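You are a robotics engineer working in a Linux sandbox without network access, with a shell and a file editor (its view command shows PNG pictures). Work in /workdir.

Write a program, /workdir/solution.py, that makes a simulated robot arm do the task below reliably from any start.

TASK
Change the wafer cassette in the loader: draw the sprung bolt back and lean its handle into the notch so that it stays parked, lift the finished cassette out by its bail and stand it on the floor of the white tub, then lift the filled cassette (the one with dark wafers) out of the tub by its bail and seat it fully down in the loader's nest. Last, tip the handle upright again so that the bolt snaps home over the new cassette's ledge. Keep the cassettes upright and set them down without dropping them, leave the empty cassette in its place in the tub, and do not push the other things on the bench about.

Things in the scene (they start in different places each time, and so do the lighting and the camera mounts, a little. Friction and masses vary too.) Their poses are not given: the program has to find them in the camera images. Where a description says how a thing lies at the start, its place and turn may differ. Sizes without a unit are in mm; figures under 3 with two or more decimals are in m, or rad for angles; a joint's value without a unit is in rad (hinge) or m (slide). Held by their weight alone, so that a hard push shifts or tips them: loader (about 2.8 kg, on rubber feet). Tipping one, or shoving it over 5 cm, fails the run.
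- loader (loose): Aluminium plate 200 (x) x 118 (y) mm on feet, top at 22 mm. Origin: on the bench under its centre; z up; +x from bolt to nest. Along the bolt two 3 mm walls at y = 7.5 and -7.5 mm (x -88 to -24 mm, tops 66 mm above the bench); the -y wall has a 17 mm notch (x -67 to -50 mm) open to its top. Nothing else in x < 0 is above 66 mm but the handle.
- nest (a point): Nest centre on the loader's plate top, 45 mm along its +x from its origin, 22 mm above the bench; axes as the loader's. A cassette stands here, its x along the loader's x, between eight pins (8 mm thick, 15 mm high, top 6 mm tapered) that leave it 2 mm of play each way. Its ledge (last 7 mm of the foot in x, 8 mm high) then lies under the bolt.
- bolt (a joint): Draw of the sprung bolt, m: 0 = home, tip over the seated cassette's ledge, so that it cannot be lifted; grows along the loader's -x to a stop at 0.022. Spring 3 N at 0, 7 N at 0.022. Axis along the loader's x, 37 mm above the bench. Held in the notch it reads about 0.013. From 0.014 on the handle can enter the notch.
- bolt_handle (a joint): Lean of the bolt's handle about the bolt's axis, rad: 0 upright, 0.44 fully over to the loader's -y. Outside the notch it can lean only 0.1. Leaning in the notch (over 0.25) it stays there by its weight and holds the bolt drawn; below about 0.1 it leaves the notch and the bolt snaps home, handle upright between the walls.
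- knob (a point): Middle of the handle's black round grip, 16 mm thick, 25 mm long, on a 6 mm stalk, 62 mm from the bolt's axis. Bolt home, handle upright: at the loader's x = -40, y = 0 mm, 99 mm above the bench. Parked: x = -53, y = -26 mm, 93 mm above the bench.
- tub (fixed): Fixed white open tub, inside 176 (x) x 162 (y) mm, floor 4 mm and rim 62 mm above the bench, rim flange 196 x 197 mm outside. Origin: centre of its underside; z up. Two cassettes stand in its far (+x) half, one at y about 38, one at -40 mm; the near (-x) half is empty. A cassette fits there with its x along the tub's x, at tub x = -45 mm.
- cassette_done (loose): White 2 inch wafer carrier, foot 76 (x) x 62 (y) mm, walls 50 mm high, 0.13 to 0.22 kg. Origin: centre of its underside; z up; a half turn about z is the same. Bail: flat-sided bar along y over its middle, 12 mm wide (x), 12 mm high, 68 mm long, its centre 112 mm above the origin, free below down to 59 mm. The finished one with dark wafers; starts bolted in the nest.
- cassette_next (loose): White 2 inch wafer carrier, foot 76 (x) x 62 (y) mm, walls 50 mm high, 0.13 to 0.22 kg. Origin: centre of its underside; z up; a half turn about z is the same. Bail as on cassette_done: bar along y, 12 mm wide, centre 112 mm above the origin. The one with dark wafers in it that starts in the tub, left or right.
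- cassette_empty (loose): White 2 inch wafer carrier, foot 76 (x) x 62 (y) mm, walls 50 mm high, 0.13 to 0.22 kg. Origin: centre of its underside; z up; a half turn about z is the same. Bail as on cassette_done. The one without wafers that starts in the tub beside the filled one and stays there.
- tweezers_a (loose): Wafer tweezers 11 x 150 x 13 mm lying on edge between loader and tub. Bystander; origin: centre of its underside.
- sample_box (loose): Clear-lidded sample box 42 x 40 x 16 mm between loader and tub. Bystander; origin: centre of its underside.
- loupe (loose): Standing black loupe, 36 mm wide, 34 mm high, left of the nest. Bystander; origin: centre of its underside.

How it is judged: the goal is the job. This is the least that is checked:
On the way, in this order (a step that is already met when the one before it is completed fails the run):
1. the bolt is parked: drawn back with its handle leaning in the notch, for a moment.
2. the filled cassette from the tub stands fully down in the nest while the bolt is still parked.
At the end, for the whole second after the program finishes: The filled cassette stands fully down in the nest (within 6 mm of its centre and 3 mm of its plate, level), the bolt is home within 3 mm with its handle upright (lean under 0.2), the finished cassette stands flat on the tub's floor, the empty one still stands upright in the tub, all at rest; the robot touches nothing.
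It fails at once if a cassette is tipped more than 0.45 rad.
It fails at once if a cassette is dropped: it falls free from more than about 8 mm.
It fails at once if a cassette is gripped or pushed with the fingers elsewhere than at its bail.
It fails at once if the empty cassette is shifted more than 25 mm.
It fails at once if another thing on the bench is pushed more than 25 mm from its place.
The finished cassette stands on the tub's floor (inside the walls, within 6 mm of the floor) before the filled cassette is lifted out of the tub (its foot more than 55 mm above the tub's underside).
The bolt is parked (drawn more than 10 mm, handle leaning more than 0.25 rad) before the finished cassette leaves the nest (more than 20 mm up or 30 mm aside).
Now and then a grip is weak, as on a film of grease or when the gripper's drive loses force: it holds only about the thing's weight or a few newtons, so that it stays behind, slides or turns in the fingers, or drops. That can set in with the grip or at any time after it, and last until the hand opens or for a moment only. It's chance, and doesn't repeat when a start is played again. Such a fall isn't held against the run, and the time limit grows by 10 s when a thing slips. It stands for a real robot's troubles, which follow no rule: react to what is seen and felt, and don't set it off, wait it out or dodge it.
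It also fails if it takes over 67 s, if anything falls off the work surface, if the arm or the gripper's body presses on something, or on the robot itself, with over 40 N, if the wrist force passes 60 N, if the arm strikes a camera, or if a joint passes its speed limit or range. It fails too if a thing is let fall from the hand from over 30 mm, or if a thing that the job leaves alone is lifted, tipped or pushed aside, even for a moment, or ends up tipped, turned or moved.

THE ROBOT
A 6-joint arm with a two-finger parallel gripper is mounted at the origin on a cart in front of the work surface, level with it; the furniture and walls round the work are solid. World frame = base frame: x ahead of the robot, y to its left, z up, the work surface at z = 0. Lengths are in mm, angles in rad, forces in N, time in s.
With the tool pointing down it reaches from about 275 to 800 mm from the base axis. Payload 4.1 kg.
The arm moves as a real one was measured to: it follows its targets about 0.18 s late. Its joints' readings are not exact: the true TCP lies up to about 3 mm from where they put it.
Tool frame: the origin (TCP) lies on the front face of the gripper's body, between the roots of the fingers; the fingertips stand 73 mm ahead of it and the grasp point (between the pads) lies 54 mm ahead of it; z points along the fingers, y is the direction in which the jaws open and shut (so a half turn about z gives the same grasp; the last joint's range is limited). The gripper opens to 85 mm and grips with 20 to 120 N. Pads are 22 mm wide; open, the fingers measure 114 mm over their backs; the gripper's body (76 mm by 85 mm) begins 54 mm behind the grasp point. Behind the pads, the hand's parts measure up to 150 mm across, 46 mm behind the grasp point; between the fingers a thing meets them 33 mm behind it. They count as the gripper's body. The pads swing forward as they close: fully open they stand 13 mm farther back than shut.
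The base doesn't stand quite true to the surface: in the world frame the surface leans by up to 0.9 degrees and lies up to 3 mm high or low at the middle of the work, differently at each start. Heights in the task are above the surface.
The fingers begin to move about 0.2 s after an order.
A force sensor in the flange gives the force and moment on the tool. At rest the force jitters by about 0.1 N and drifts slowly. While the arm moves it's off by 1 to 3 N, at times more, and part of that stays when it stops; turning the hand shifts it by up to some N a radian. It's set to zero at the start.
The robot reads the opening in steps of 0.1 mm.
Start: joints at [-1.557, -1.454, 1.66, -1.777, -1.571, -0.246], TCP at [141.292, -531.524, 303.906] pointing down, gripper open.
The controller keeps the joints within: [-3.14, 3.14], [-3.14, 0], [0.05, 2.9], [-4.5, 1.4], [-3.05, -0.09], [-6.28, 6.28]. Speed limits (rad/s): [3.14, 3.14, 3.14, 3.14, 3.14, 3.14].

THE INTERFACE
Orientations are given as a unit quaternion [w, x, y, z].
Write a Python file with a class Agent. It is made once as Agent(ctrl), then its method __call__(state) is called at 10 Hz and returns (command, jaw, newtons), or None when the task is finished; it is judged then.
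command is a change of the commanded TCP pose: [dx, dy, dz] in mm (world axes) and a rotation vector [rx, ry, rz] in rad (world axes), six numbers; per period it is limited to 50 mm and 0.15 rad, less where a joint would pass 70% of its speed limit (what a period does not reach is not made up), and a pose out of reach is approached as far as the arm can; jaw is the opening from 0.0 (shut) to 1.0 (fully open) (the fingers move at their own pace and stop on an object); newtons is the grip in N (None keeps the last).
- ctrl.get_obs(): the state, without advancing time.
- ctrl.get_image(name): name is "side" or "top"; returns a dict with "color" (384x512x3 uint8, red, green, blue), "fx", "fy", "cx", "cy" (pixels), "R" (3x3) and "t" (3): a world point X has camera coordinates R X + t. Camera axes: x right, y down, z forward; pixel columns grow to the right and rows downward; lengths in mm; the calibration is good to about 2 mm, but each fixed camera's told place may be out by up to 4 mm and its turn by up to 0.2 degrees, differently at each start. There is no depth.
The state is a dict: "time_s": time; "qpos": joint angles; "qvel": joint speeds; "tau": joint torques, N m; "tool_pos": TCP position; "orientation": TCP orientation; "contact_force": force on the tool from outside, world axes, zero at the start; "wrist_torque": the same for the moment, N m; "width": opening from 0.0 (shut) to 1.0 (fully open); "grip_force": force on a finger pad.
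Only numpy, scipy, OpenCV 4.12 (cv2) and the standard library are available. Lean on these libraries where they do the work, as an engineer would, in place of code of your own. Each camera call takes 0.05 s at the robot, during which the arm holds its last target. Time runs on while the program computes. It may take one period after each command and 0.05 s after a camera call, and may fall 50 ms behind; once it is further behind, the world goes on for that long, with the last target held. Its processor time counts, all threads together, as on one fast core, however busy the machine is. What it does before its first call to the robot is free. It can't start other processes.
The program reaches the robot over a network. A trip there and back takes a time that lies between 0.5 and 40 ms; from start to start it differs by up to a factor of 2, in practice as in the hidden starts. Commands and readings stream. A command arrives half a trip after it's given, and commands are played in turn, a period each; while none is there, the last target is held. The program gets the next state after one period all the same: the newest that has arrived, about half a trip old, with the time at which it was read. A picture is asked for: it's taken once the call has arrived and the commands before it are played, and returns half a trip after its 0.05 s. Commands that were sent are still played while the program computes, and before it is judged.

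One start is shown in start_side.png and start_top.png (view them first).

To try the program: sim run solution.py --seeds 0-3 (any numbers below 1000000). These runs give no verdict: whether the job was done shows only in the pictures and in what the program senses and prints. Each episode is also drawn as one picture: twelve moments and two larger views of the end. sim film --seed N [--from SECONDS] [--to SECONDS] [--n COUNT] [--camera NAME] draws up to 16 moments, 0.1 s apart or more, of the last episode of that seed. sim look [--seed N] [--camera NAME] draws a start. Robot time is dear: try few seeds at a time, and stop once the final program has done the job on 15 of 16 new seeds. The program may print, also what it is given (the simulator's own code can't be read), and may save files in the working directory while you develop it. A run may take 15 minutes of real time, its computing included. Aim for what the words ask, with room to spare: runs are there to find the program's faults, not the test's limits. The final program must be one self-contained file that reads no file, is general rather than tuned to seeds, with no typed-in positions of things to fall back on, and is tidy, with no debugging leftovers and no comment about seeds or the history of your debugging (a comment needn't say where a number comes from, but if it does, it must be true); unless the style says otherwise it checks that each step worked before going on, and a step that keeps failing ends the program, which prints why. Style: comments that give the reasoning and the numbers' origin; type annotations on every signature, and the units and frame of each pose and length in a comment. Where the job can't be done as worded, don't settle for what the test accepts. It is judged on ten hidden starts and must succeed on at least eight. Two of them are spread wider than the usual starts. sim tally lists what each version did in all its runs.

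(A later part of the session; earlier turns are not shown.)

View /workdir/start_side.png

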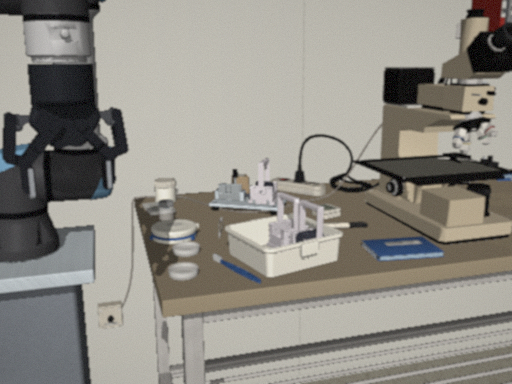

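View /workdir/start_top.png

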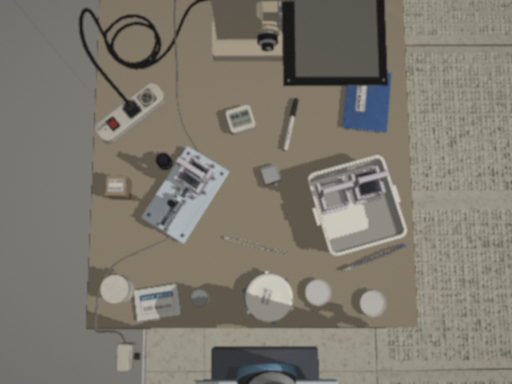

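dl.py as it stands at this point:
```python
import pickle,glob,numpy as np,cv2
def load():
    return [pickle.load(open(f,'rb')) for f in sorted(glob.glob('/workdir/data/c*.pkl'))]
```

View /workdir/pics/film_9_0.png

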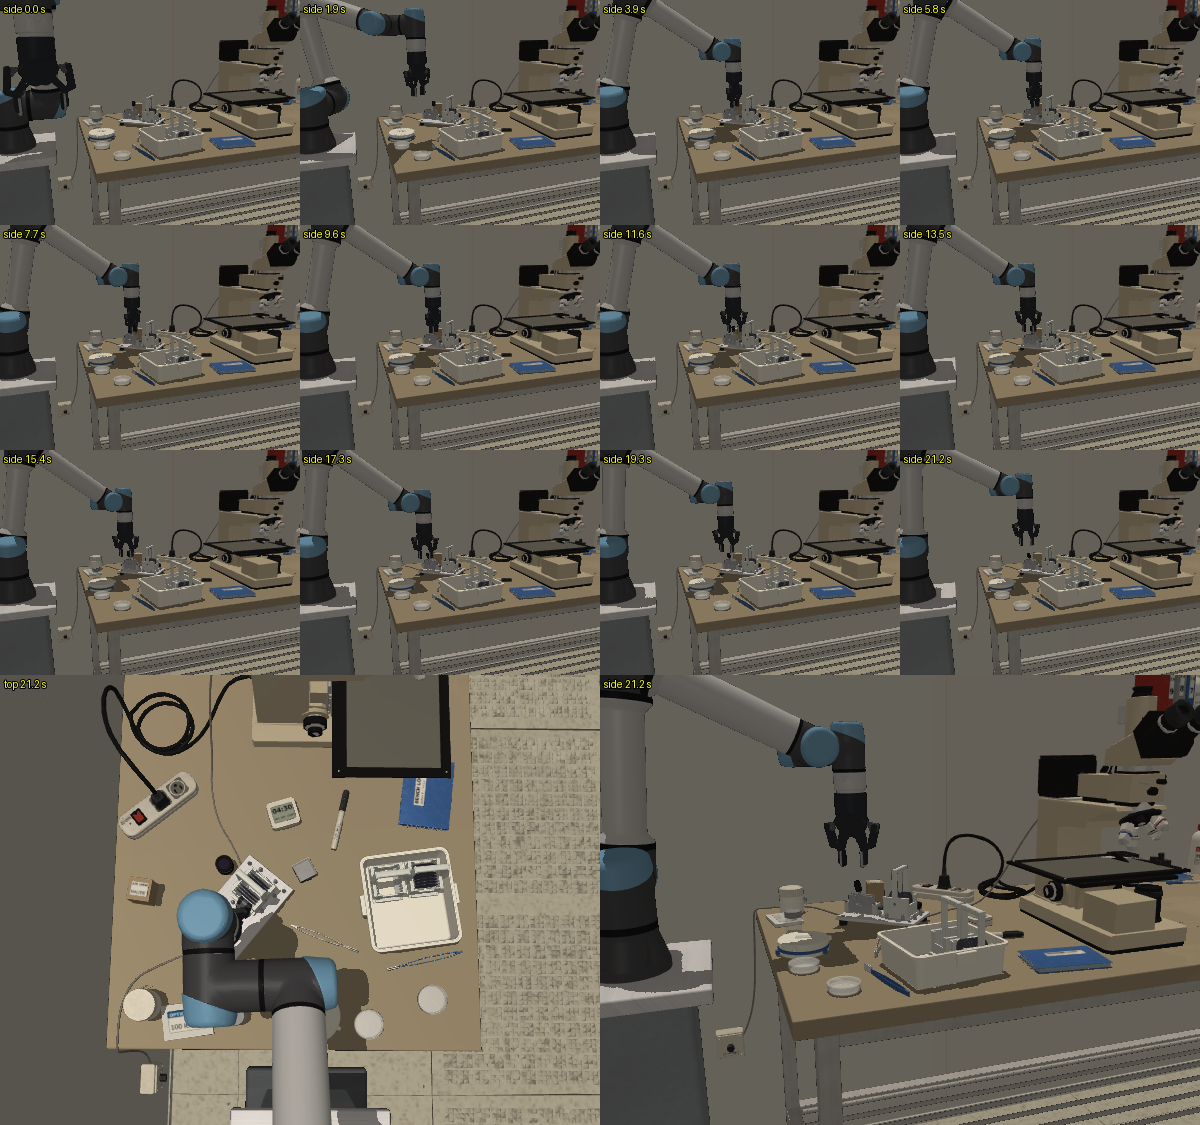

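```bash
cd /workdir; cat > solution.py <<'E'
"""Change the wafer cassette in the loader.

The top camera finds the loader, the tub and the cassettes by fitting their known shapes. The
camera and the arm may disagree by about 10 mm while the nest has 2 mm of play, so the disagreement
is measured: at the loader by touching the bolt's knob, at the tub by looking at the cassette that
the arm has just stood there. The job is one generator that yields once per control period.

Lengths are in mm, angles in rad, forces in N, times in s. Frames:
  seen   the world frame as the top camera reports it, with the bench at z = 0
  robot  the world frame as the arm's joint readings report it (robot = seen + a measured shift)
  loader, tub, cassette, tool   as in the task's description
"""
from __future__ import annotations

from collections.abc import Callable, Generator, Sequence
from dataclasses import dataclass
from typing import Any

import cv2
import numpy as np
from numpy.typing import ArrayLike
from scipy import ndimage, optimize
from scipy.spatial.transform import Rotation

Array = np.ndarray
Steps = Generator[None, None, Any]  # a piece of the job; yields once per control period
Window = tuple[slice, slice]  # rows and columns of a picture

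# ---- The scene, from the task's description (mm; heights above the bench unless stated) ----
PLATE_SIZE, PLATE_TOP = (200.0, 118.0), 22.0
NEST_X = 45.0  # loader frame
PIN_HEIGHT = 15.0  # above the plate
KNOB_X, KNOB_RADIUS, KNOB_ARM = -40.0, 8.0, 62.0  # loader x at home; radius; distance from the axis
FULL_LEAN = 0.44  # rad
PARKED_DRAW = 13.0
RIM_SIZE, RIM_TOP, TUB_FLOOR = (196.0, 182.0), 62.0, 4.0  # 182: measured, without the two tabs
TUB_INSIDE = (176.0, 162.0)
SLOTS = ((43.0, 38.0), (43.0, -40.0))  # tub frame x, y of its cassettes; x measured in pictures
FREE_X = -44.0  # tub frame; midway between the near wall (-88) and those cassettes' feet (about 0)
FOOT_SIZE = (76.0, 62.0)
BAIL_Z, BAIL_WIDTH = 112.0, 12.0  # cassette frame

# ---- The hand ----
PERIOD = 0.1  # s
FULL_OPENING = 85.0
GRASP_DEPTH = 54.0  # tool frame z of the grasp point
SENSOR_BACK = 183.0  # moments are about a point this far behind the TCP (measured: moment / force)
GRIP = 20.0  # N; holds many times a cassette's 2 N, yet slides before the wrist's 60 N limit
STRADDLE = 45.0  # opening that leaves 14 mm each side of the knob, more than the camera's error
HANG = GRASP_DEPTH + BAIL_Z  # from the TCP down to the foot of a held cassette

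# ---- Working heights of the TCP above the bench ----
KNOB_HEIGHT = 152.0  # pads cover the knob (86 to 112); fingertips 15 mm over the bolt's walls
CLEAR_HEIGHT = 220.0  # fingertips 25 mm over the highest thing, a bail in the nest (140)
CARRY_HEIGHT = HANG + 140.0  # a held cassette's foot 18 mm over the bails in the tub (122)

# ---- Working the handle with one pad ----
LEAN_PLAY = 3.0  # the knob gives way this far before its stalk meets a wall (measured both ways)
PULL = 19.0  # middle of the 14 to 22 mm in which the notch is open, plus 1 mm for the finger's flex
OVER_LEAN = 0.08  # rad; the pad goes on past the stop and slides, so the handle surely gets there

TRIES = 4  # per step
UP = np.array([0.0, 0.0, 1.0])


class Setback(Exception):
    """A step did not work; it may be tried again."""


class Failure(Exception):
    """The job cannot go on."""


@dataclass(frozen=True)
class Pose:
    """A thing's origin (mm) and axes (the columns of rot), in the seen or the robot frame."""

    pos: Array
    rot: Array

    @staticmethod
    def of(pos: ArrayLike, yaw: float, pitch: float = 0.0, roll: float = 0.0) -> Pose:
        return Pose(np.array(pos, float), Rotation.from_euler("ZYX", [yaw, pitch, roll]).as_matrix())

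    @property
    def yaw(self) -> float:
        return float(np.arctan2(self.rot[1, 0], self.rot[0, 0]))

    @property
    def tilt(self) -> float:
        return float(np.arccos(min(self.rot[2, 2], 1.0)))

    def at(self, points: ArrayLike) -> Array:
        """Points (mm) of the thing's own frame, in the outer frame."""
        return np.asarray(points, float) @ self.rot.T + self.pos

    def local(self, points: ArrayLike) -> Array:
        """Points (mm) of the outer frame, in the thing's own frame."""
        return (np.asarray(points, float) - self.pos) @ self.rot

    def child(self, offset: ArrayLike, turn: float = 0.0) -> Pose:
        """The level pose at an offset (mm, own frame), turned about z."""
        return Pose.of(self.at(offset), self.yaw + turn)

    def shifted(self, shift: Array) -> Pose:
        """The same pose moved by shift (mm, outer frame)."""
        return Pose(self.pos + shift, self.rot)


# =================================================================================================
# Vision. All poses here are in the seen frame.
# =================================================================================================
class View:
    """One picture with its calibration."""

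    def __init__(self, shot: dict[str, Any]) -> None:
        self.rgb = shot["color"].astype(np.float32)
        self.grey = self.rgb.mean(axis=2)
        self.blue = self.rgb[..., 2].copy()  # parts the pale things best from the tan bench
        lens = np.array([[shot["fx"], 0, shot["cx"]], [0, shot["fy"], shot["cy"]], [0, 0, 1]])
        rot, shift = np.asarray(shot["R"]), np.asarray(shot["t"])
        self.matrix = lens @ np.column_stack([rot, shift])
        self.eye = -rot.T @ shift

    def project(self, points: Array) -> Array:
        """Pixel column and row of points (mm, seen frame)."""
        rays = points @ self.matrix[:, :3].T + self.matrix[:, 3]
        return rays[..., :2] / rays[..., 2:]

    def back_project(self, pixel: Array, height: float) -> Array:
        """The point (mm, seen frame) at that height which shows at the pixel."""
        ray = np.linalg.solve(self.matrix[:, :3], [*pixel, 1.0])
        return self.eye + ray * (height - self.eye[2]) / ray[2]

    def sample(self, image: Array, points: Array) -> Array:
        """The image's values where points (mm, seen frame) show."""
        pixels = self.project(points)
        return ndimage.map_coordinates(image, [pixels[..., 1], pixels[..., 0]], order=1, mode="nearest")

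    def window(self, point: Array, half: int) -> Window:
        """The pixels within half of where a point (mm, seen frame) shows."""
        col, row = np.round(self.project(point)).astype(int)
        rows, cols = self.grey.shape
        return (slice(max(row - half, 0), min(row + half + 1, rows)),
                slice(max(col - half, 0), min(col + half + 1, cols)))


def reach_grid(height: float, step: float) -> Array:
    """A level grid of points (mm, seen frame) that covers the arm's reach ahead of the cart."""
    x, y = np.meshgrid(np.arange(200.0, 900.0, step), np.arange(-560.0, 560.0, step))
    return np.stack([x, y, np.full_like(x, height)], axis=-1)


def paleness(view: View) -> Array:
    """Per pixel, 0 for bench to 1 for white or metal: brighter in blue than the bench, and less tan.

    Both are taken relative to the bench (the median of the work area), as the lighting varies.
    """
    grid = reach_grid(0.0, 10.0)
    grid = grid[(abs(grid[..., 1]) < 300) & (abs(grid[..., 0] - 500) < 200)]
    hue = np.log((view.blue + 8) / (view.rgb[..., 0] + 8))
    brighter = view.blue / np.median(view.sample(view.blue, grid)) - 1
    bluer = hue - np.median(view.sample(hue, grid))
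    return ((np.clip(brighter / 0.4, 0, 1) + np.clip(bluer / 0.15, 0, 1)) / 2).astype(np.float32)


def find_rectangle(view: View, pale: Array, size: tuple[float, float], height: float) -> Pose:
    """Rough pose on the bench of the pale rectangle of that size (mm) and height with bench round it."""
    step, band = 4.0, 16.0  # mm: the search grid; the strips compared on either side of the outline
    grid = reach_grid(height, step)
    half = int((np.hypot(*size) / 2 + band) / step) + 1
    plan = np.pad(view.sample(pale, grid), half)
    y, x = np.mgrid[-half:half + 1, -half:half + 1] * step
    matches = []
    for yaw in np.radians(np.arange(-90, 90, 4)):
        cos, sin = np.cos(yaw), np.sin(yaw)
        out = np.maximum(abs(x * cos + y * sin) - size[0] / 2, abs(y * cos - x * sin) - size[1] / 2)
        body, lining, margin = out < 0, (out < 0) & (out > -band), (out > 0) & (out < band)
        kernel = (body / body.sum() + lining / lining.sum()) / 2 - margin / margin.sum()
        _, score, _, (col, row) = cv2.minMaxLoc(cv2.matchTemplate(plan, np.float32(kernel), cv2.TM_CCORR))
        matches.append((score, yaw, row, col))
    _, yaw, row, col = max(matches)
    return Pose.of(grid[row, col] - height * UP, yaw)


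def fit_outline(view: View, pose: Pose, size: tuple[float, float], height: float, name: str) -> Pose:
    """Refine a rectangle's pose on the bright-to-dark edges of its outline (size, height in mm)."""
    points, normals = [], []
    for axis in (0, 1):
        end = size[1 - axis] / 2 - 14  # short of the corners, which may be rounded
        for sign in (-1.0, 1.0):
            normal = sign * np.eye(3)[axis]
            for along in np.arange(-end, end, 3.0):
                points.append(normal * size[axis] / 2 + along * np.eye(3)[1 - axis] + height * UP)
                normals.append(normal)
    points, normals = np.array(points), np.array(normals)
    # Each edge point's outward offset is linear in x, y, yaw and a blur bias per pair of sides.
    design = np.column_stack([normals[:, :2], np.cross(points, normals)[:, 2], abs(normals[:, :2])])
    for reach in (10.0, 5.0, 3.0):
        offsets = np.arange(-reach, reach + 0.1, 0.25)
        lines = points[:, None] + offsets[:, None] * normals[:, None]
        across = 1.5 * normals[:, None]
        fall = view.sample(view.blue, pose.at(lines - across)) - view.sample(view.blue, pose.at(lines + across))
        weights = np.clip(fall - 0.6 * fall.max(axis=1, keepdims=True), 0, None) + 1e-9
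        edge = weights @ offsets / weights.sum(axis=1)
        fit = optimize.least_squares(lambda q: design @ q - edge, np.zeros(5), loss="cauchy", f_scale=0.8)
        pose = pose.child([fit.x[0], fit.x[1], 0.0], fit.x[2])
    if np.mean(abs(fit.fun) < 1.5) < 0.6 or abs(fit.x[3:]).max() > 2.5:
        raise Setback(f"the {name}'s outline does not fit the picture")
    return pose


def box(xs: Sequence[float], ys: Sequence[float], zs: Sequence[float]) -> Array:
    """A box's corners; the last four go round its top."""
    return np.array([[xs[i], ys[j], z] for z in zs for i, j in ((0, 0), (1, 0), (1, 1), (0, 1))], float)


def cassette_solids(eye: Array) -> list[Array]:
    """Convex parts of a filled cassette (mm, cassette frame), the farthest from the eye first.

    Foot and bail are as described; the other sizes were fitted to pictures of the top camera.
    """
    sx, sy = np.where(eye[:2] > 0, 1, -1)
    walls = [box((-31, 31), (s * 25.5, s * 32.5), (0, 50)) for s in (-sy, sy)]
    ends = [box((s * 28, s * 31), (-25.5, 25.5), (8, 40)) for s in (-sx, sx)]
    posts = [box((-6, 6), (s * 28, s * 34), (45, 106)) for s in (-sy, sy)]
    turn = np.linspace(0, 2 * np.pi, 20, endpoint=False)
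    disc = np.column_stack([np.zeros(20), 24 * np.cos(turn), 35 + 24 * np.sin(turn)])
    wafers = np.vstack([disc - [22, 0, 0], disc + [22, 0, 0]])
    return [box((-38, 38), (-31, 31), (0, 8)), walls[0], ends[0], wafers, ends[1], walls[1], *posts,
            box((-6, 6), (-34, 34), (106, 118))]


def draw_cassette(view: View, pose: Pose, window: Window) -> Array:
    """How much of each pixel is a cassette's top faces, side faces and wafers (three channels)."""
    fine = 4  # drawn this much finer, then blurred like the camera's picture
    rows, cols = window
    size = (cols.stop - cols.start, rows.stop - rows.start)
    canvas = np.zeros((size[1] * fine, size[0] * fine, 3), np.uint8)
    for solid in cassette_solids(pose.local(view.eye)):
        pixels = (view.project(pose.at(solid)) - [cols.start, rows.start] + 0.5) * fine - 0.5
        corners = np.round(pixels * 16).astype(np.int32)  # OpenCV's fixed point, 4 bits
        is_box = len(solid) == 8
        cv2.fillConvexPoly(canvas, cv2.convexHull(corners), (0, 255, 0) if is_box else (0, 0, 255), cv2.LINE_AA, 4)
        if is_box:
            cv2.fillConvexPoly(canvas, corners[4:], (255, 0, 0), cv2.LINE_AA, 4)
    shares = cv2.resize(canvas, size, interpolation=cv2.INTER_AREA).astype(np.float32) / 255
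    return cv2.GaussianBlur(shares, (0, 0), 1.0)


def match_cassette(view: View, near: Pose, radius: float, turns: Sequence[float],
                   others: Sequence[Pose] = ()) -> list[tuple[float, Pose]]:
    """For each turn (rad), the correlation and pose of the best match within radius (mm) of near.

    Places taken by the other cassettes are left out.
    """
    half, middle = 30, 55.0 * UP  # pixels that hold a cassette at about 2.2 mm each; its mid-height
    window = view.window(near.pos + middle, half)
    anchor = view.project(near.pos + middle) - [window[1].start, window[0].start]
    area = view.window(near.pos + middle, half + int(radius / 2.2))
    origin = anchor + [area[1].start, area[0].start]
    matches = []
    for turn in turns:
        shares = draw_cassette(view, near.child([0, 0, 0], turn), window)
        cover = shares.sum(axis=2)
        template = shares @ np.float32([1.0, 0.55, 0.3]) + 0.8 * (1 - cover)  # typical brightness
        scores = cv2.matchTemplate(view.grey[area], template, cv2.TM_CCOEFF_NORMED, mask=np.float32(cover > 0.25))
        scores = np.nan_to_num(scores, nan=-1.0, posinf=-1.0, neginf=-1.0)
        for other in others:
            col, row = np.round(view.project(other.pos + middle) - origin).astype(int)
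            cv2.circle(scores, (int(col), int(row)), 20, -1.0, cv2.FILLED)
        _, score, _, pixel = cv2.minMaxLoc(scores)
        pos = view.back_project(origin + pixel, near.pos[2] + middle[2]) - middle
        matches.append((score, Pose.of(pos, near.yaw + turn)))
    return sorted(matches, key=lambda match: -match[0])


def fit_cassette(view: View, start: Pose, floor: float, may_tilt: bool = False) -> tuple[float, Pose]:
    """Refine a filled cassette's pose by comparing drawings of it with the picture.

    Its lowest edge rests at the height floor (mm). The brightness of each kind of face is fitted
    too, which takes out the lighting. Returns the share of the picture's variance explained.
    """
    def pose_of(q: Array) -> Pose:
        pitch, roll = q[3:] if may_tilt else (0.0, 0.0)
        rise = (FOOT_SIZE[0] * abs(np.sin(pitch)) + FOOT_SIZE[1] * abs(np.sin(roll))) / 2
        return Pose.of([q[0], q[1], floor + rise], q[2], pitch, roll)

    def misfit(q: Array) -> Array:
        shares = draw_cassette(view, pose_of(q), window)[inside]
        design = np.column_stack([shares, 1 - shares.sum(axis=1)])
        return design @ np.linalg.lstsq(design, seen, rcond=None)[0] - seen

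    def slopes(q: Array) -> Array:
        return np.column_stack([(misfit(q + d) - misfit(q - d)) / (2 * d.sum()) for d in np.diag(steps)])

    count = 5 if may_tilt else 3
    steps = np.array([0.5, 0.5, 0.015, 0.01, 0.01])[:count]  # mm, rad: about a quarter of a pixel
    guess = np.array([*start.pos[:2], *Rotation.from_matrix(start.rot).as_euler("ZYX")])[:count]
    for _ in range(2):  # the second round compares the pixels that the refined pose covers
        window = view.window(pose_of(guess).at(55.0 * UP), 32)
        inside = draw_cassette(view, pose_of(guess), window).sum(axis=2) > 0.25
        seen = view.grey[window][inside]
        seen = seen / np.percentile(seen, 90)
        fit = optimize.least_squares(misfit, guess, slopes, loss="cauchy", f_scale=0.1, x_scale=steps, max_nfev=10)
        guess = fit.x
    return float(1 - np.mean(fit.fun ** 2) / np.var(seen)), pose_of(guess)


def wafer_darkness(top: View, side: View, slot: Pose) -> float:
    """How dark it is where a cassette at this pose would carry wafers, summed over both cameras.

    A camera that looks along the wafers sees between them, but the two never do so together.
    """
    x, y = np.meshgrid(np.arange(-20.0, 21.0, 2.0), np.arange(-14.0, 15.0, 2.0))
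    points = slot.at(np.stack([x, y, np.full_like(x, 55.0)], axis=-1))
    total = 0.0
    for view, share in ((top, 30), (side, 10)):  # per cent of the points that bail and walls leave in sight
        white = np.percentile(view.grey[view.window(slot.at(55.0 * UP), 30)], 85)
        total += 1 - np.percentile(view.sample(view.grey, points), share) / white
    return float(total)


@dataclass
class Scene:
    """Where things stand, in the seen frame."""

    loader: Pose
    tub: Pose
    filled: Pose
    empty: Pose

    @staticmethod
    def survey(top: View, side: View) -> Scene:
        def likeness(place: Pose) -> float:
            return match_cassette(top, place, 10.0, [0.0])[0][0]

        pale = paleness(top)
        rough = find_rectangle(top, pale, RIM_SIZE, RIM_TOP)
        # An outline does not tell which way a thing faces; the cassettes standing in it do.
        ways = [rough.child([0, 0, 0], k * np.pi / 2) for k in range(4)]
        tub = max(ways, key=lambda way: sum(likeness(way.child([*slot, TUB_FLOOR])) for slot in SLOTS))
        tub = fit_outline(top, tub, RIM_SIZE, RIM_TOP, "tub")

        rim = tub.at(box((-100, 100), (-100, 100), (0, RIM_TOP))[4:])
        cv2.fillConvexPoly(pale, np.int32(top.project(rim)), 0.0)  # or the plate would match in there
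        rough = find_rectangle(top, pale, PLATE_SIZE, PLATE_TOP)
        ways = [rough, rough.child([0, 0, 0], np.pi)]
        loader = max(ways, key=lambda way: likeness(way.child([NEST_X, 0, PLATE_TOP])))
        loader = fit_outline(top, loader, PLATE_SIZE, PLATE_TOP, "loader")

        slots = [tub.child([*slot, TUB_FLOOR]) for slot in SLOTS]
        darkness = [wafer_darkness(top, side, slot) for slot in slots]
        if abs(darkness[0] - darkness[1]) < 0.1:
            raise Setback("cannot tell the filled cassette from the empty one")
        empty, filled = (slots[k] for k in np.argsort(darkness))
        _, filled = match_cassette(top, filled, 12.0, [-0.15, 0.0, 0.15])[0]
        return Scene(loader, tub, fit_cassette(top, filled, TUB_FLOOR)[1], empty)

    def floor_under(self, point: Array) -> float:
        """Height (mm) of what a cassette at this point (mm, seen frame) would stand on."""
        for thing, size, height in ((self.tub, TUB_INSIDE, TUB_FLOOR), (self.loader, PLATE_SIZE, PLATE_TOP)):
            if np.all(abs(thing.local(point)[:2]) < np.array(size) / 2):
                return height
        return 0.0

    def find_cassette(self, top: View, near: Pose, radius: float, others: Sequence[Pose]) -> Pose:
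        """The pose of the filled cassette, not one of the others, within radius (mm) of near."""
        turns = np.radians(np.arange(-90, 90, 10))
        fits = []
        for _, rough in match_cassette(top, near, radius, turns, others)[:3]:
            floor = self.floor_under(rough.pos)
            start = Pose.of(top.back_project(top.project(rough.at(55.0 * UP)), floor + 55.0) - 55.0 * UP, rough.yaw)
            fits.append(fit_cassette(top, start, floor))
        quality, level = max(fits, key=lambda fit: fit[0])
        floor = level.pos[2]
        # It may be propped on a pin or an edge. Leaning moves the bail by more than its width,
        # so the fit is started from a lean to each side, about the wafers.
        leans = [Pose.of(level.pos, level.yaw, *lean) for lean in ((0.2, 0), (-0.2, 0), (0, 0.2), (0, -0.2))]
        starts = [lean.shifted(level.at(55.0 * UP) - lean.at(55.0 * UP)) for lean in leans]
        best, leaning = max((fit_cassette(top, start, floor, True) for start in starts), key=lambda fit: fit[0])
        if max(best, quality) < 0.45:
            raise Setback("no standing cassette is to be seen there")
        return leaning if leaning.tilt > 0.08 and best > quality + 0.02 else level


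# =================================================================================================
# Motion. All positions here are in the robot frame.
# =================================================================================================
class Arm:
    """The commanded pose and jaws, and moves that change them a period at a time."""

    def __init__(self, state: dict[str, Any]) -> None:
        self.state = state
        self.target = self.pos  # commanded TCP position, mm
        self.turn = Rotation.from_quat(state["orientation"], scalar_first=True)  # commanded orientation
        self.opening = FULL_OPENING  # commanded, mm
        self.holding = False
        self.zero = self.wrench

    @property
    def pos(self) -> Array:
        """Measured TCP position, mm."""
        return np.array(self.state["tool_pos"], float)

    @property
    def wrench(self) -> Array:
        return np.concatenate([self.state["contact_force"], self.state["wrist_torque"]])

    @property
    def gap(self) -> float:
        """Measured opening, mm."""
        return self.state["width"] * FULL_OPENING

    def force(self, depth: float) -> Array:
        """Force (N, robot axes) since the last tare, on a point depth mm below the TCP.

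        The level part comes from the moment: on so long a lever it is several times less noisy.
        """
        load = self.wrench - self.zero
        lever = (SENSOR_BACK + depth) / 1000
        return np.array([-load[4] / lever, load[3] / lever, load[2]])

    def tick(self) -> Steps:
        """Let one period pass. Jaws that shut on a held bail mean that it has slid out."""
        yield
        if self.holding and self.gap < BAIL_WIDTH / 2:
            self.holding = False
            raise Setback("the cassette slipped out of the fingers")

    def wait(self, periods: int) -> Steps:
        for _ in range(periods):
            yield from self.tick()

    def settle(self) -> Steps:
        """Wait for the arm to catch up with its target, then tare the sensor, whose zero wanders."""
        readings = []
        for _ in range(8):
            yield from self.tick()
            readings.append(self.wrench)
            if len(readings) >= 2 and np.linalg.norm(self.pos - self.target) < 1.0:
                break
        self.zero = np.mean(readings[-2:], axis=0)

    def facing(self, pose: Pose) -> Rotation:
        """Of the two orientations that point down the pose's z with the jaws along its x, the nearer."""
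        x, y, z = pose.rot.T
        options = [Rotation.from_matrix(np.column_stack([s * y, s * x, -z])) for s in (1, -1)]
        return min(options, key=lambda option: (option * self.turn.inv()).magnitude())

    def move(self, goal: Array, speed: float, facing: Pose | None = None, guard: float = np.inf) -> Steps:
        """Go straight to goal (mm) with a smooth start and stop, peaking at speed (mm/s).

        If the vertical force changes by over guard (N), back off and raise a Setback.
        """
        start, first, load = self.target, self.turn, self.wrench[2]
        swing = np.zeros(3) if facing is None else (self.facing(facing) * first.inv()).as_rotvec()
        # The ramp peaks at 1.5 times its mean; 1.4 rad/s is under the limit per period; short moves
        # are stretched so as to stay below 2 m/s^2 (the ramp's peak is 6 length / time^2).
        length = np.linalg.norm(goal - start)
        seconds = max(1.5 * length / speed, 1.5 * np.linalg.norm(swing) / 1.4, np.sqrt(6 * length / 2000))
        periods = max(int(np.ceil(seconds / PERIOD)), 1)
        for k in range(1, periods + 1):
            share = (k / periods) ** 2 * (3 - 2 * k / periods)
            self.target = start + share * (goal - start)
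            self.turn = Rotation.from_rotvec(share * swing) * first
            yield from self.tick()
            if abs(self.wrench[2] - load) > guard:
                self.target = self.pos - 5.0 * (goal - start) / length
                yield from self.wait(3)
                raise Setback("the hand met something on its way")

    def move_to_height(self, height: float, speed: float, guard: float = np.inf) -> Steps:
        """Go straight up or down to a TCP height (mm)."""
        yield from self.move(np.array([*self.target[:2], height]), speed, guard=guard)

    def creep(self, direction: Array, speed: float, reach: float, until: Callable[[], bool]) -> Steps:
        """Move along direction at speed (mm/s), at most reach (mm), until the condition holds.

        Returns the TCP position (mm) midway between the readings before and after, or None.
        """
        end, before = self.target @ direction + reach, self.pos
        for _ in range(int(reach / speed / PERIOD) + 4):  # 4 more for the arm's lag
            self.target = self.target + direction * min(speed * PERIOD, end - self.target @ direction)
            yield from self.tick()
            if until():
                return (before + self.pos) / 2
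            before = self.pos
        return None

    def set_jaws(self, opening: float) -> Steps:
        """Order an opening (mm) and wait until the fingers have stopped."""
        self.opening = opening
        yield from self.wait(3)  # they start 0.2 s after the order
        for _ in range(10):
            before = self.gap
            yield from self.tick()
            if abs(self.gap - before) < 0.3:
                return


# =================================================================================================
# The job
# =================================================================================================
class Job:
    """The steps of the cassette change."""

    def __init__(self, ctrl: Any, arm: Arm) -> None:
        self.ctrl, self.arm = ctrl, arm
        self.scene: Scene
        self.shift = np.zeros(3)  # robot minus seen at the loader, mm; found by touch

    @property
    def loader(self) -> Pose:
        """The loader in the robot frame."""
        return self.scene.loader.shifted(self.shift)

    def run(self) -> Steps:
        yield from self.insist("finding the loader and the tub", self.survey)
        yield from self.insist("touching the knob", self.feel_across)
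        yield from self.insist("parking the bolt", self.park_bolt)
        scene = self.scene
        nest = scene.loader.child([NEST_X, 0, PLATE_TOP])

        # The finished cassette goes in line with the filled one, well away from the empty one,
        # and a little inwards, clear of the tub's rounded corner.
        lane = 0.85 * scene.tub.local(scene.filled.pos)[1]
        spot = scene.tub.child([FREE_X, lane, TUB_FLOOR])
        done, tub_shift = yield from self.transfer(
            "finished", nest, self.shift, spot, [scene.filled, scene.empty], self.stands_in_tub, into_nest=False)
        yield from self.transfer(
            "filled", scene.filled, tub_shift, nest, [done, scene.empty], self.stands_in_nest, into_nest=True)

        yield from self.insist("closing the bolt", self.close_bolt)
        yield from self.arm.settle()

    def insist(self, name: str, step: Callable[[], Steps]) -> Steps:
        """Do a step, lifting the hand clear and trying again after a Setback."""
        for _ in range(TRIES):
            try:
                return (yield from step())
            except Setback as setback:
                print(f"{name}: {setback}")
                yield from self.rise()
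        raise Failure(f"{name} failed {TRIES} times")

    def rise(self) -> Steps:
        yield from self.arm.move_to_height(max(self.arm.target[2], CLEAR_HEIGHT), 300.0)

    def survey(self) -> Steps:
        self.scene = Scene.survey(View(self.ctrl.get_image("top")), View(self.ctrl.get_image("side")))
        yield from self.arm.tick()

    def reach_down(self, goal: Array, facing: Pose) -> Steps:
        """Bring the open hand over goal (TCP, mm, robot frame) and down to it, jaws along facing's x."""
        arm = self.arm
        arm.opening = STRADDLE
        above = np.array([*goal[:2], max(CLEAR_HEIGHT, goal[2] + 35.0)])
        yield from arm.move(above, 400.0, facing)
        yield from arm.wait(1)  # the arm lags; do not cut the corner
        yield from arm.move(goal, 130.0, guard=12.0)
        yield from arm.settle()
        if np.linalg.norm(arm.pos - goal) > 3.0:
            arm.target = arm.pos
            raise Setback("the hand did not get to its place")

    # ---- The bolt. One pad pushes the knob and the other stays clear: a gripped knob would tie the
    # stiff arm to the handle's arc and drag the loader. The spring presses the knob on the pad, and
    # that friction swings the handle. ----
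    def knob_station(self, draw: float, lean: float) -> Array:
        """TCP position (mm, robot frame) that centres the jaws on the knob at this draw (mm) and lean."""
        drop = KNOB_ARM * (1 - np.cos(lean))
        return self.loader.at([KNOB_X - draw, -KNOB_ARM * np.sin(lean), KNOB_HEIGHT - drop])

    def pushing_station(self, draw: float, lean: float) -> Array:
        """TCP position (mm, robot frame) at which the nest-side pad holds the knob at this draw (mm)."""
        return self.knob_station(draw + STRADDLE / 2 - KNOB_RADIUS, lean)

    def knob_force(self, axis: int) -> float:
        """Force (N) of the knob on the hand along one of the loader's axes."""
        return float(self.arm.force(60.0) @ self.loader.rot[:, axis])

    def feel_across(self) -> Steps:
        """Measure the shift along the loader's y by pushing the handle against its -y wall."""
        arm, across = self.arm, self.loader.rot[:, 1]
        centre = self.knob_station(0.0, 0.0)
        yield from self.reach_down(centre, self.loader.child([0, 0, 0], np.pi / 2))
        travel = STRADDLE / 2 - KNOB_RADIUS + LEAN_PLAY  # to the touch, were the camera right
        yield from arm.move(centre - 4.0 * across, 60.0)
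        # Slowly: the contact is stiff (up to 9 N/mm), and the arm needs 0.2 s to turn back.
        touch = yield from arm.creep(-across, 8.0, 28.0, lambda: self.knob_force(1) > 0.8)
        if touch is None:
            yield from arm.move(centre, 100.0)
            raise Setback("the knob was not felt")
        self.shift = self.shift + across * ((touch - centre) @ across + travel)
        arm.target = touch + 6.0 * across
        yield from arm.tick()

    def swing_handle(self, start: float, end: float) -> Steps:
        """With the bolt drawn, carry the knob along its arc from one lean to another (rad)."""
        for lean in np.linspace(start, end, 12)[1:]:
            self.arm.target = self.pushing_station(PULL, lean)
            yield from self.arm.tick()
        yield from self.arm.wait(2)

    def let_bolt_go(self, lean: float) -> Steps:
        """Let the spring take the bolt forward, lift the hand, and return the draw (mm) at which it stopped."""
        arm, along = self.arm, self.loader.rot[:, 0]
        parted = yield from arm.creep(along, 16.0, PULL + 6.0, lambda: self.knob_force(0) < 1.2)
        draw = float((self.pushing_station(0.0, lean) - (arm.pos if parted is None else parted)) @ along)
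        yield from arm.move(arm.target + 3.0 * along, 60.0)
        yield from self.rise()
        return draw

    def park_bolt(self) -> Steps:
        """Draw the bolt and lean it into the notch. The first touch gives the shift along the loader's x."""
        arm, along = self.arm, self.loader.rot[:, 0]
        centre = self.knob_station(0.0, 0.0)
        if arm.target[2] > KNOB_HEIGHT + 5.0:
            yield from self.reach_down(centre, self.loader)
        else:  # still round the knob: turn on the spot
            yield from arm.move(centre, 100.0, self.loader)
            yield from arm.wait(1)
            yield from arm.settle()
        touch = yield from arm.creep(-along, 14.0, 30.0, lambda: self.knob_force(0) > 1.5)  # half the preload
        if touch is None:
            raise Setback("the bolt's spring was not felt")
        self.shift = self.shift + along * ((touch - self.pushing_station(0.0, 0.0)) @ along)
        yield from arm.move(self.pushing_station(PULL, 0.0), 50.0)
        yield from arm.wait(1)
        yield from self.swing_handle(0.0, FULL_LEAN + OVER_LEAN)
        draw = yield from self.let_bolt_go(FULL_LEAN + OVER_LEAN)
        if abs(draw - PARKED_DRAW) > 4.0:
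            raise Setback(f"the bolt came to rest drawn {draw:.0f} mm, not in the notch")

    def close_bolt(self) -> Steps:
        """Ease the handle off the notch's edge, tip it upright and let the spring drive the bolt home."""
        lean = FULL_LEAN - OVER_LEAN  # the 22 mm pad covers the knob even if it is not right over
        yield from self.reach_down(self.knob_station(PARKED_DRAW + 6.0, lean), self.loader)
        yield from self.arm.move(self.pushing_station(PULL, lean), 40.0)
        yield from self.arm.wait(1)
        yield from self.swing_handle(lean, -OVER_LEAN)
        draw = yield from self.let_bolt_go(-OVER_LEAN)
        if draw > 2.5:
            raise Setback(f"the bolt came to rest {draw:.0f} mm short of home")

    # ---- The cassettes ----
    def stands_in_tub(self, cassette: Pose) -> bool:
        """Is a cassette (seen frame) level, with its foot within the tub's empty half?"""
        x, y, _ = self.scene.tub.local(cassette.pos)
        square = abs(np.sin(cassette.yaw - self.scene.tub.yaw)) < 0.15
        return cassette.tilt < 0.05 and square and abs(x - FREE_X) < 9.0 and abs(y) < 50.0

    def stands_in_nest(self, cassette: Pose) -> bool:
        """Is a cassette (seen frame) level and between the pins? 2 mm of play, 2 mm for the camera."""
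        x, y, _ = self.scene.loader.local(cassette.pos)
        square = abs(np.sin(cassette.yaw - self.scene.loader.yaw)) < 0.12
        return cassette.tilt < 0.05 and square and max(abs(x - NEST_X), abs(y)) < 4.0

    def transfer(self, name: str, cassette: Pose, shift: Array, place: Pose, others: Sequence[Pose],
                 arrived: Callable[[Pose], bool], into_nest: bool) -> Steps:
        """Move a cassette to a place (both seen frame), picking it up again from wherever it ends up.

        shift (mm) is robot minus seen where it starts. Returns where it was last seen, and
        robot minus seen at that place.
        """
        for _ in range(TRIES):
            goal, foot = place.shifted(self.shift), None
            try:
                yield from self.pick_up(cassette.shifted(shift))
                yield from self.arm.move(np.array([*goal.pos[:2], CARRY_HEIGHT]), 330.0, goal)
                foot = yield from self.set_down(goal, into_nest)
            except Setback as setback:
                print(f"moving the {name} cassette: {setback}")
            left_at = self.arm.pos - self.shift
            near = Pose.of([*left_at[:2], self.scene.floor_under(left_at)], place.yaw)
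            self.arm.holding = False
            yield from self.arm.set_jaws(STRADDLE)
            cassette = yield from self.insist(f"looking for the {name} cassette", lambda: self.look(near, others, arrived))
            if arrived(cassette):
                measured = self.shift if foot is None else foot - cassette.pos
                # Camera and arm errors vary by a few mm over the bench; more means that it slid.
                return cassette, measured if np.all(abs(measured - self.shift) < (5, 5, 8)) else self.shift
            print(f"the {name} cassette is not in its place")
            if np.linalg.norm(self.scene.tub.local(cassette.pos)[:2]) > 120.0:
                shift = self.shift
        raise Failure(f"moving the {name} cassette failed {TRIES} times")

    def pick_up(self, cassette: Pose) -> Steps:
        """Grip a cassette (robot frame) by its bail and lift it to carrying height."""
        arm = self.arm
        yield from self.reach_down(cassette.at(HANG * UP), cassette)
        yield from arm.set_jaws(0.0)
        if abs(arm.gap - BAIL_WIDTH) > 4.0:
            raise Setback(f"the jaws shut to {arm.gap:.0f} mm, not on the bail")
        arm.holding = True
        # Gently until it is off the pins: if it is caught, the guard stops the hand lifting the loader.
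        yield from arm.move(arm.target + (PIN_HEIGHT + 3.0) * UP, 45.0, guard=12.0)
        yield from arm.move(np.array([*arm.target[:2], CARRY_HEIGHT]), 220.0, cassette.child([0, 0, 0]))
        yield from arm.wait(1)

    def set_down(self, goal: Pose, into_nest: bool) -> Steps:
        """Lower the held cassette until it stands at goal; returns its origin (mm, robot frame).

        Whatever is in its way (a pin's taper or top, a neighbour's foot) pushes it sideways towards
        the free space, so the hand yields to the level force, and steps that way when it is stopped.
        """
        arm = self.arm
        rest = goal.pos[2] + HANG  # TCP height when it stands, were the bench true
        # In the nest that height is known from the first cassette; the tub's floor may be 8 mm off.
        doubt = 3.0 if into_nest else 8.0
        yield from arm.wait(1)
        yield from arm.move_to_height(rest + (PIN_HEIGHT + 4.0 if into_nest else doubt + 4.0), 170.0, guard=15.0)
        yield from arm.settle()
        for _ in range(6):
            while (force := arm.force(HANG))[2] < 3.5 and arm.pos[2] > rest - doubt - 2.0:
                speed = 12.0 if arm.target[2] > rest + doubt else 6.0  # mm/s
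                level = force * [1, 1, 0] if np.hypot(*force[:2]) > 0.5 else np.zeros(3)
                arm.target = arm.target + np.clip(0.15 * level, -0.6, 0.6) - speed * PERIOD * UP
                yield from arm.tick()
            stop = arm.pos
            if stop[2] < rest + doubt:
                break
            arm.target = stop + 2.0 * UP
            yield from arm.tick()
            push = (force + arm.force(HANG)) * [1, 1, 0] / 2
            if np.linalg.norm(push) < 0.3:  # squarely on the floor: it hangs lower in the fingers
                break
            yield from arm.move(arm.target + 2.0 * push / np.linalg.norm(push), 30.0)
            yield from arm.wait(2)
        arm.target = stop + 2.0 * UP  # a brief step back stops the lagging arm sooner
        yield from arm.tick()
        arm.target = stop
        return stop - HANG * UP

    def look(self, near: Pose, others: Sequence[Pose], arrived: Callable[[Pose], bool]) -> Steps:
        """Take the hand out of the top camera's way and find the cassette left near a pose (seen frame)."""
        arm = self.arm
        yield from self.rise()
        radius = np.linalg.norm(near.pos[:2])
        back = near.pos[:2] * max(radius - 190.0, 310.0) / radius  # towards the base, within reach
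        yield from arm.move(np.array([*back, CLEAR_HEIGHT + 10.0]), 400.0)
        yield from arm.wait(2)
        top = View(self.ctrl.get_image("top"))
        quality, cassette = fit_cassette(top, match_cassette(top, near, 8.0, [0.0])[0][1], near.pos[2])
        if quality > 0.7 and arrived(cassette):
            return cassette
        return self.scene.find_cassette(top, near, 130.0, others)


class Agent:
    """Plays the job, one control period per call."""

    def __init__(self, ctrl: Any) -> None:
        cv2.setNumThreads(1)  # all threads' time counts, and the pictures are small
        self.arm = Arm(ctrl.get_obs())
        self.steps = Job(ctrl, self.arm).run()

    def __call__(self, state: dict[str, Any]) -> tuple[Array, float, float] | None:
        arm = self.arm
        arm.state = state
        target, turn = arm.target, arm.turn
        try:
            next(self.steps)
        except StopIteration:
            print("the cassette is changed")
            return None
        except Failure as failure:
            print(f"stopping: {failure}")
            return None
        command = np.concatenate([arm.target - target, (arm.turn * turn.inv()).as_rotvec()])
        return command, arm.opening / FULL_OPENING, GRIP
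E
cat > tv.py <<'E'
from solution import *; from dl import load; import time,cv2
cv2.setNumThreads(1)
np.set_printoptions(precision=2,suppress=True,linewidth=200)
for d in load():
    top,side=View(d['top'][0]),View(d['side'][0]);t=time.time();s=Scene.survey(top,side);t=time.time()-t
    nest=s.loader.child([45,0,22])
    lk=lambda p:round(match_cassette(top,p,10,[0])[0][0],2)
    print(s.loader.pos[:2],round(s.loader.yaw,2),s.tub.pos[:2],round(s.tub.yaw,2),s.tub.local(s.filled.pos)[:2],round(t,2),
      'dark',round(wafer_darkness(top,side,s.filled),2),round(wafer_darkness(top,side,s.empty),2),'like',lk(nest),lk(s.loader.child([-45,0,22])),
      np.array([sum(lk(s.tub.child([0,0,0],k*np.pi/2).child([*sl,4])) for sl in SLOTS) for k in range(4)]),'q',round(fit_cassette(top,nest,22)[0],2),round(fit_cassette(top,s.filled,4)[0],2))
    t=time.time();c=s.find_cassette(top,nest.child([30,-50,0]),130,[s.filled,s.empty]);print('    ',nest.local(c.pos),round(c.tilt,2),round(time.time()-t,2))
E
python3 tv.py
```

```text
[564.77 127.45] 0.03 [ 571.36 -238.14] -0.04 [ 45.35 -40.82] 0.15 dark 1.55 0.59 like 0.91 0.34 [ 1.32  0.51 -0.17  0.34] q 0.85 0.86
     [-0.61 -0.54  0.  ] 0.0 0.54
[504.9  217.58] 0.63 [ 512.63 -224.8 ] -0.05 [43.45 39.68] 0.14 dark 1.51 0.62 like 0.93 0.37 [ 1.17  0.24 -0.17 -0.34] q 0.89 0.88
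     [ 0.65 -0.46  0.  ] 0.0 0.49
[554.64 145.67] -0.68 [ 570.04 -197.85] 0.14 [ 46.41 -39.08] 0.16 dark 1.44 0.5 like 0.85 0.32 [ 1.26  0.03 -0.14  0.35] q 0.78 0.89
     [ 0.27 -0.75  0.  ] 0.0 0.56
[526.79 142.16] 0.12 [ 549.38 -218.99] -0.2 [43.2  39.05] 0.15 dark 1.3 0.68 like 0.9 0.25 [ 1.2   0.26 -0.17 -0.15] q 0.84 0.88
     [-1.14 -0.34  0.  ] 0.0 0.49
[503.13 214.11] -0.62 [ 551.63 -148.08] -0.16 [ 45.84 -39.77] 0.16 dark 1.44 0.36 like 0.75 0.37 [ 1.12  0.12 -0.09  0.43] q 0.77 0.9
     [1.01 0.24 0.  ] 0.0 0.52
[537.71 204.64] 0.61 [ 536.6  -149.59] 0.1 [41.54 39.02] 0.15 dark 1.51 0.53 like 0.93 0.31 [ 1.16  0.31 -0.18 -0.1 ] q 0.88 0.93
     [-0.29 -0.57  0.  ] 0.0 0.52
[544.64 149.95] -0.17 [ 559.55 -201.16] -0.1 [ 41.53 -40.81] 0.14 dark 1.42 0.37 like 0.87 0.27 [ 0.98 -0.1  -0.17  0.32] q 0.82 0.91
     [0.56 0.04 0.  ] 0.0 0.5
[552.08 193.25] -0.38 [ 512.06 -213.64] 0.19 [42.05 38.33] 0.14 dark 1.31 0.51 like 0.92 0.27 [ 1.2   0.18 -0.13 -0.23] q 0.88 0.88
     [-0.35 -0.73  0.  ] 0.0 0.53
```

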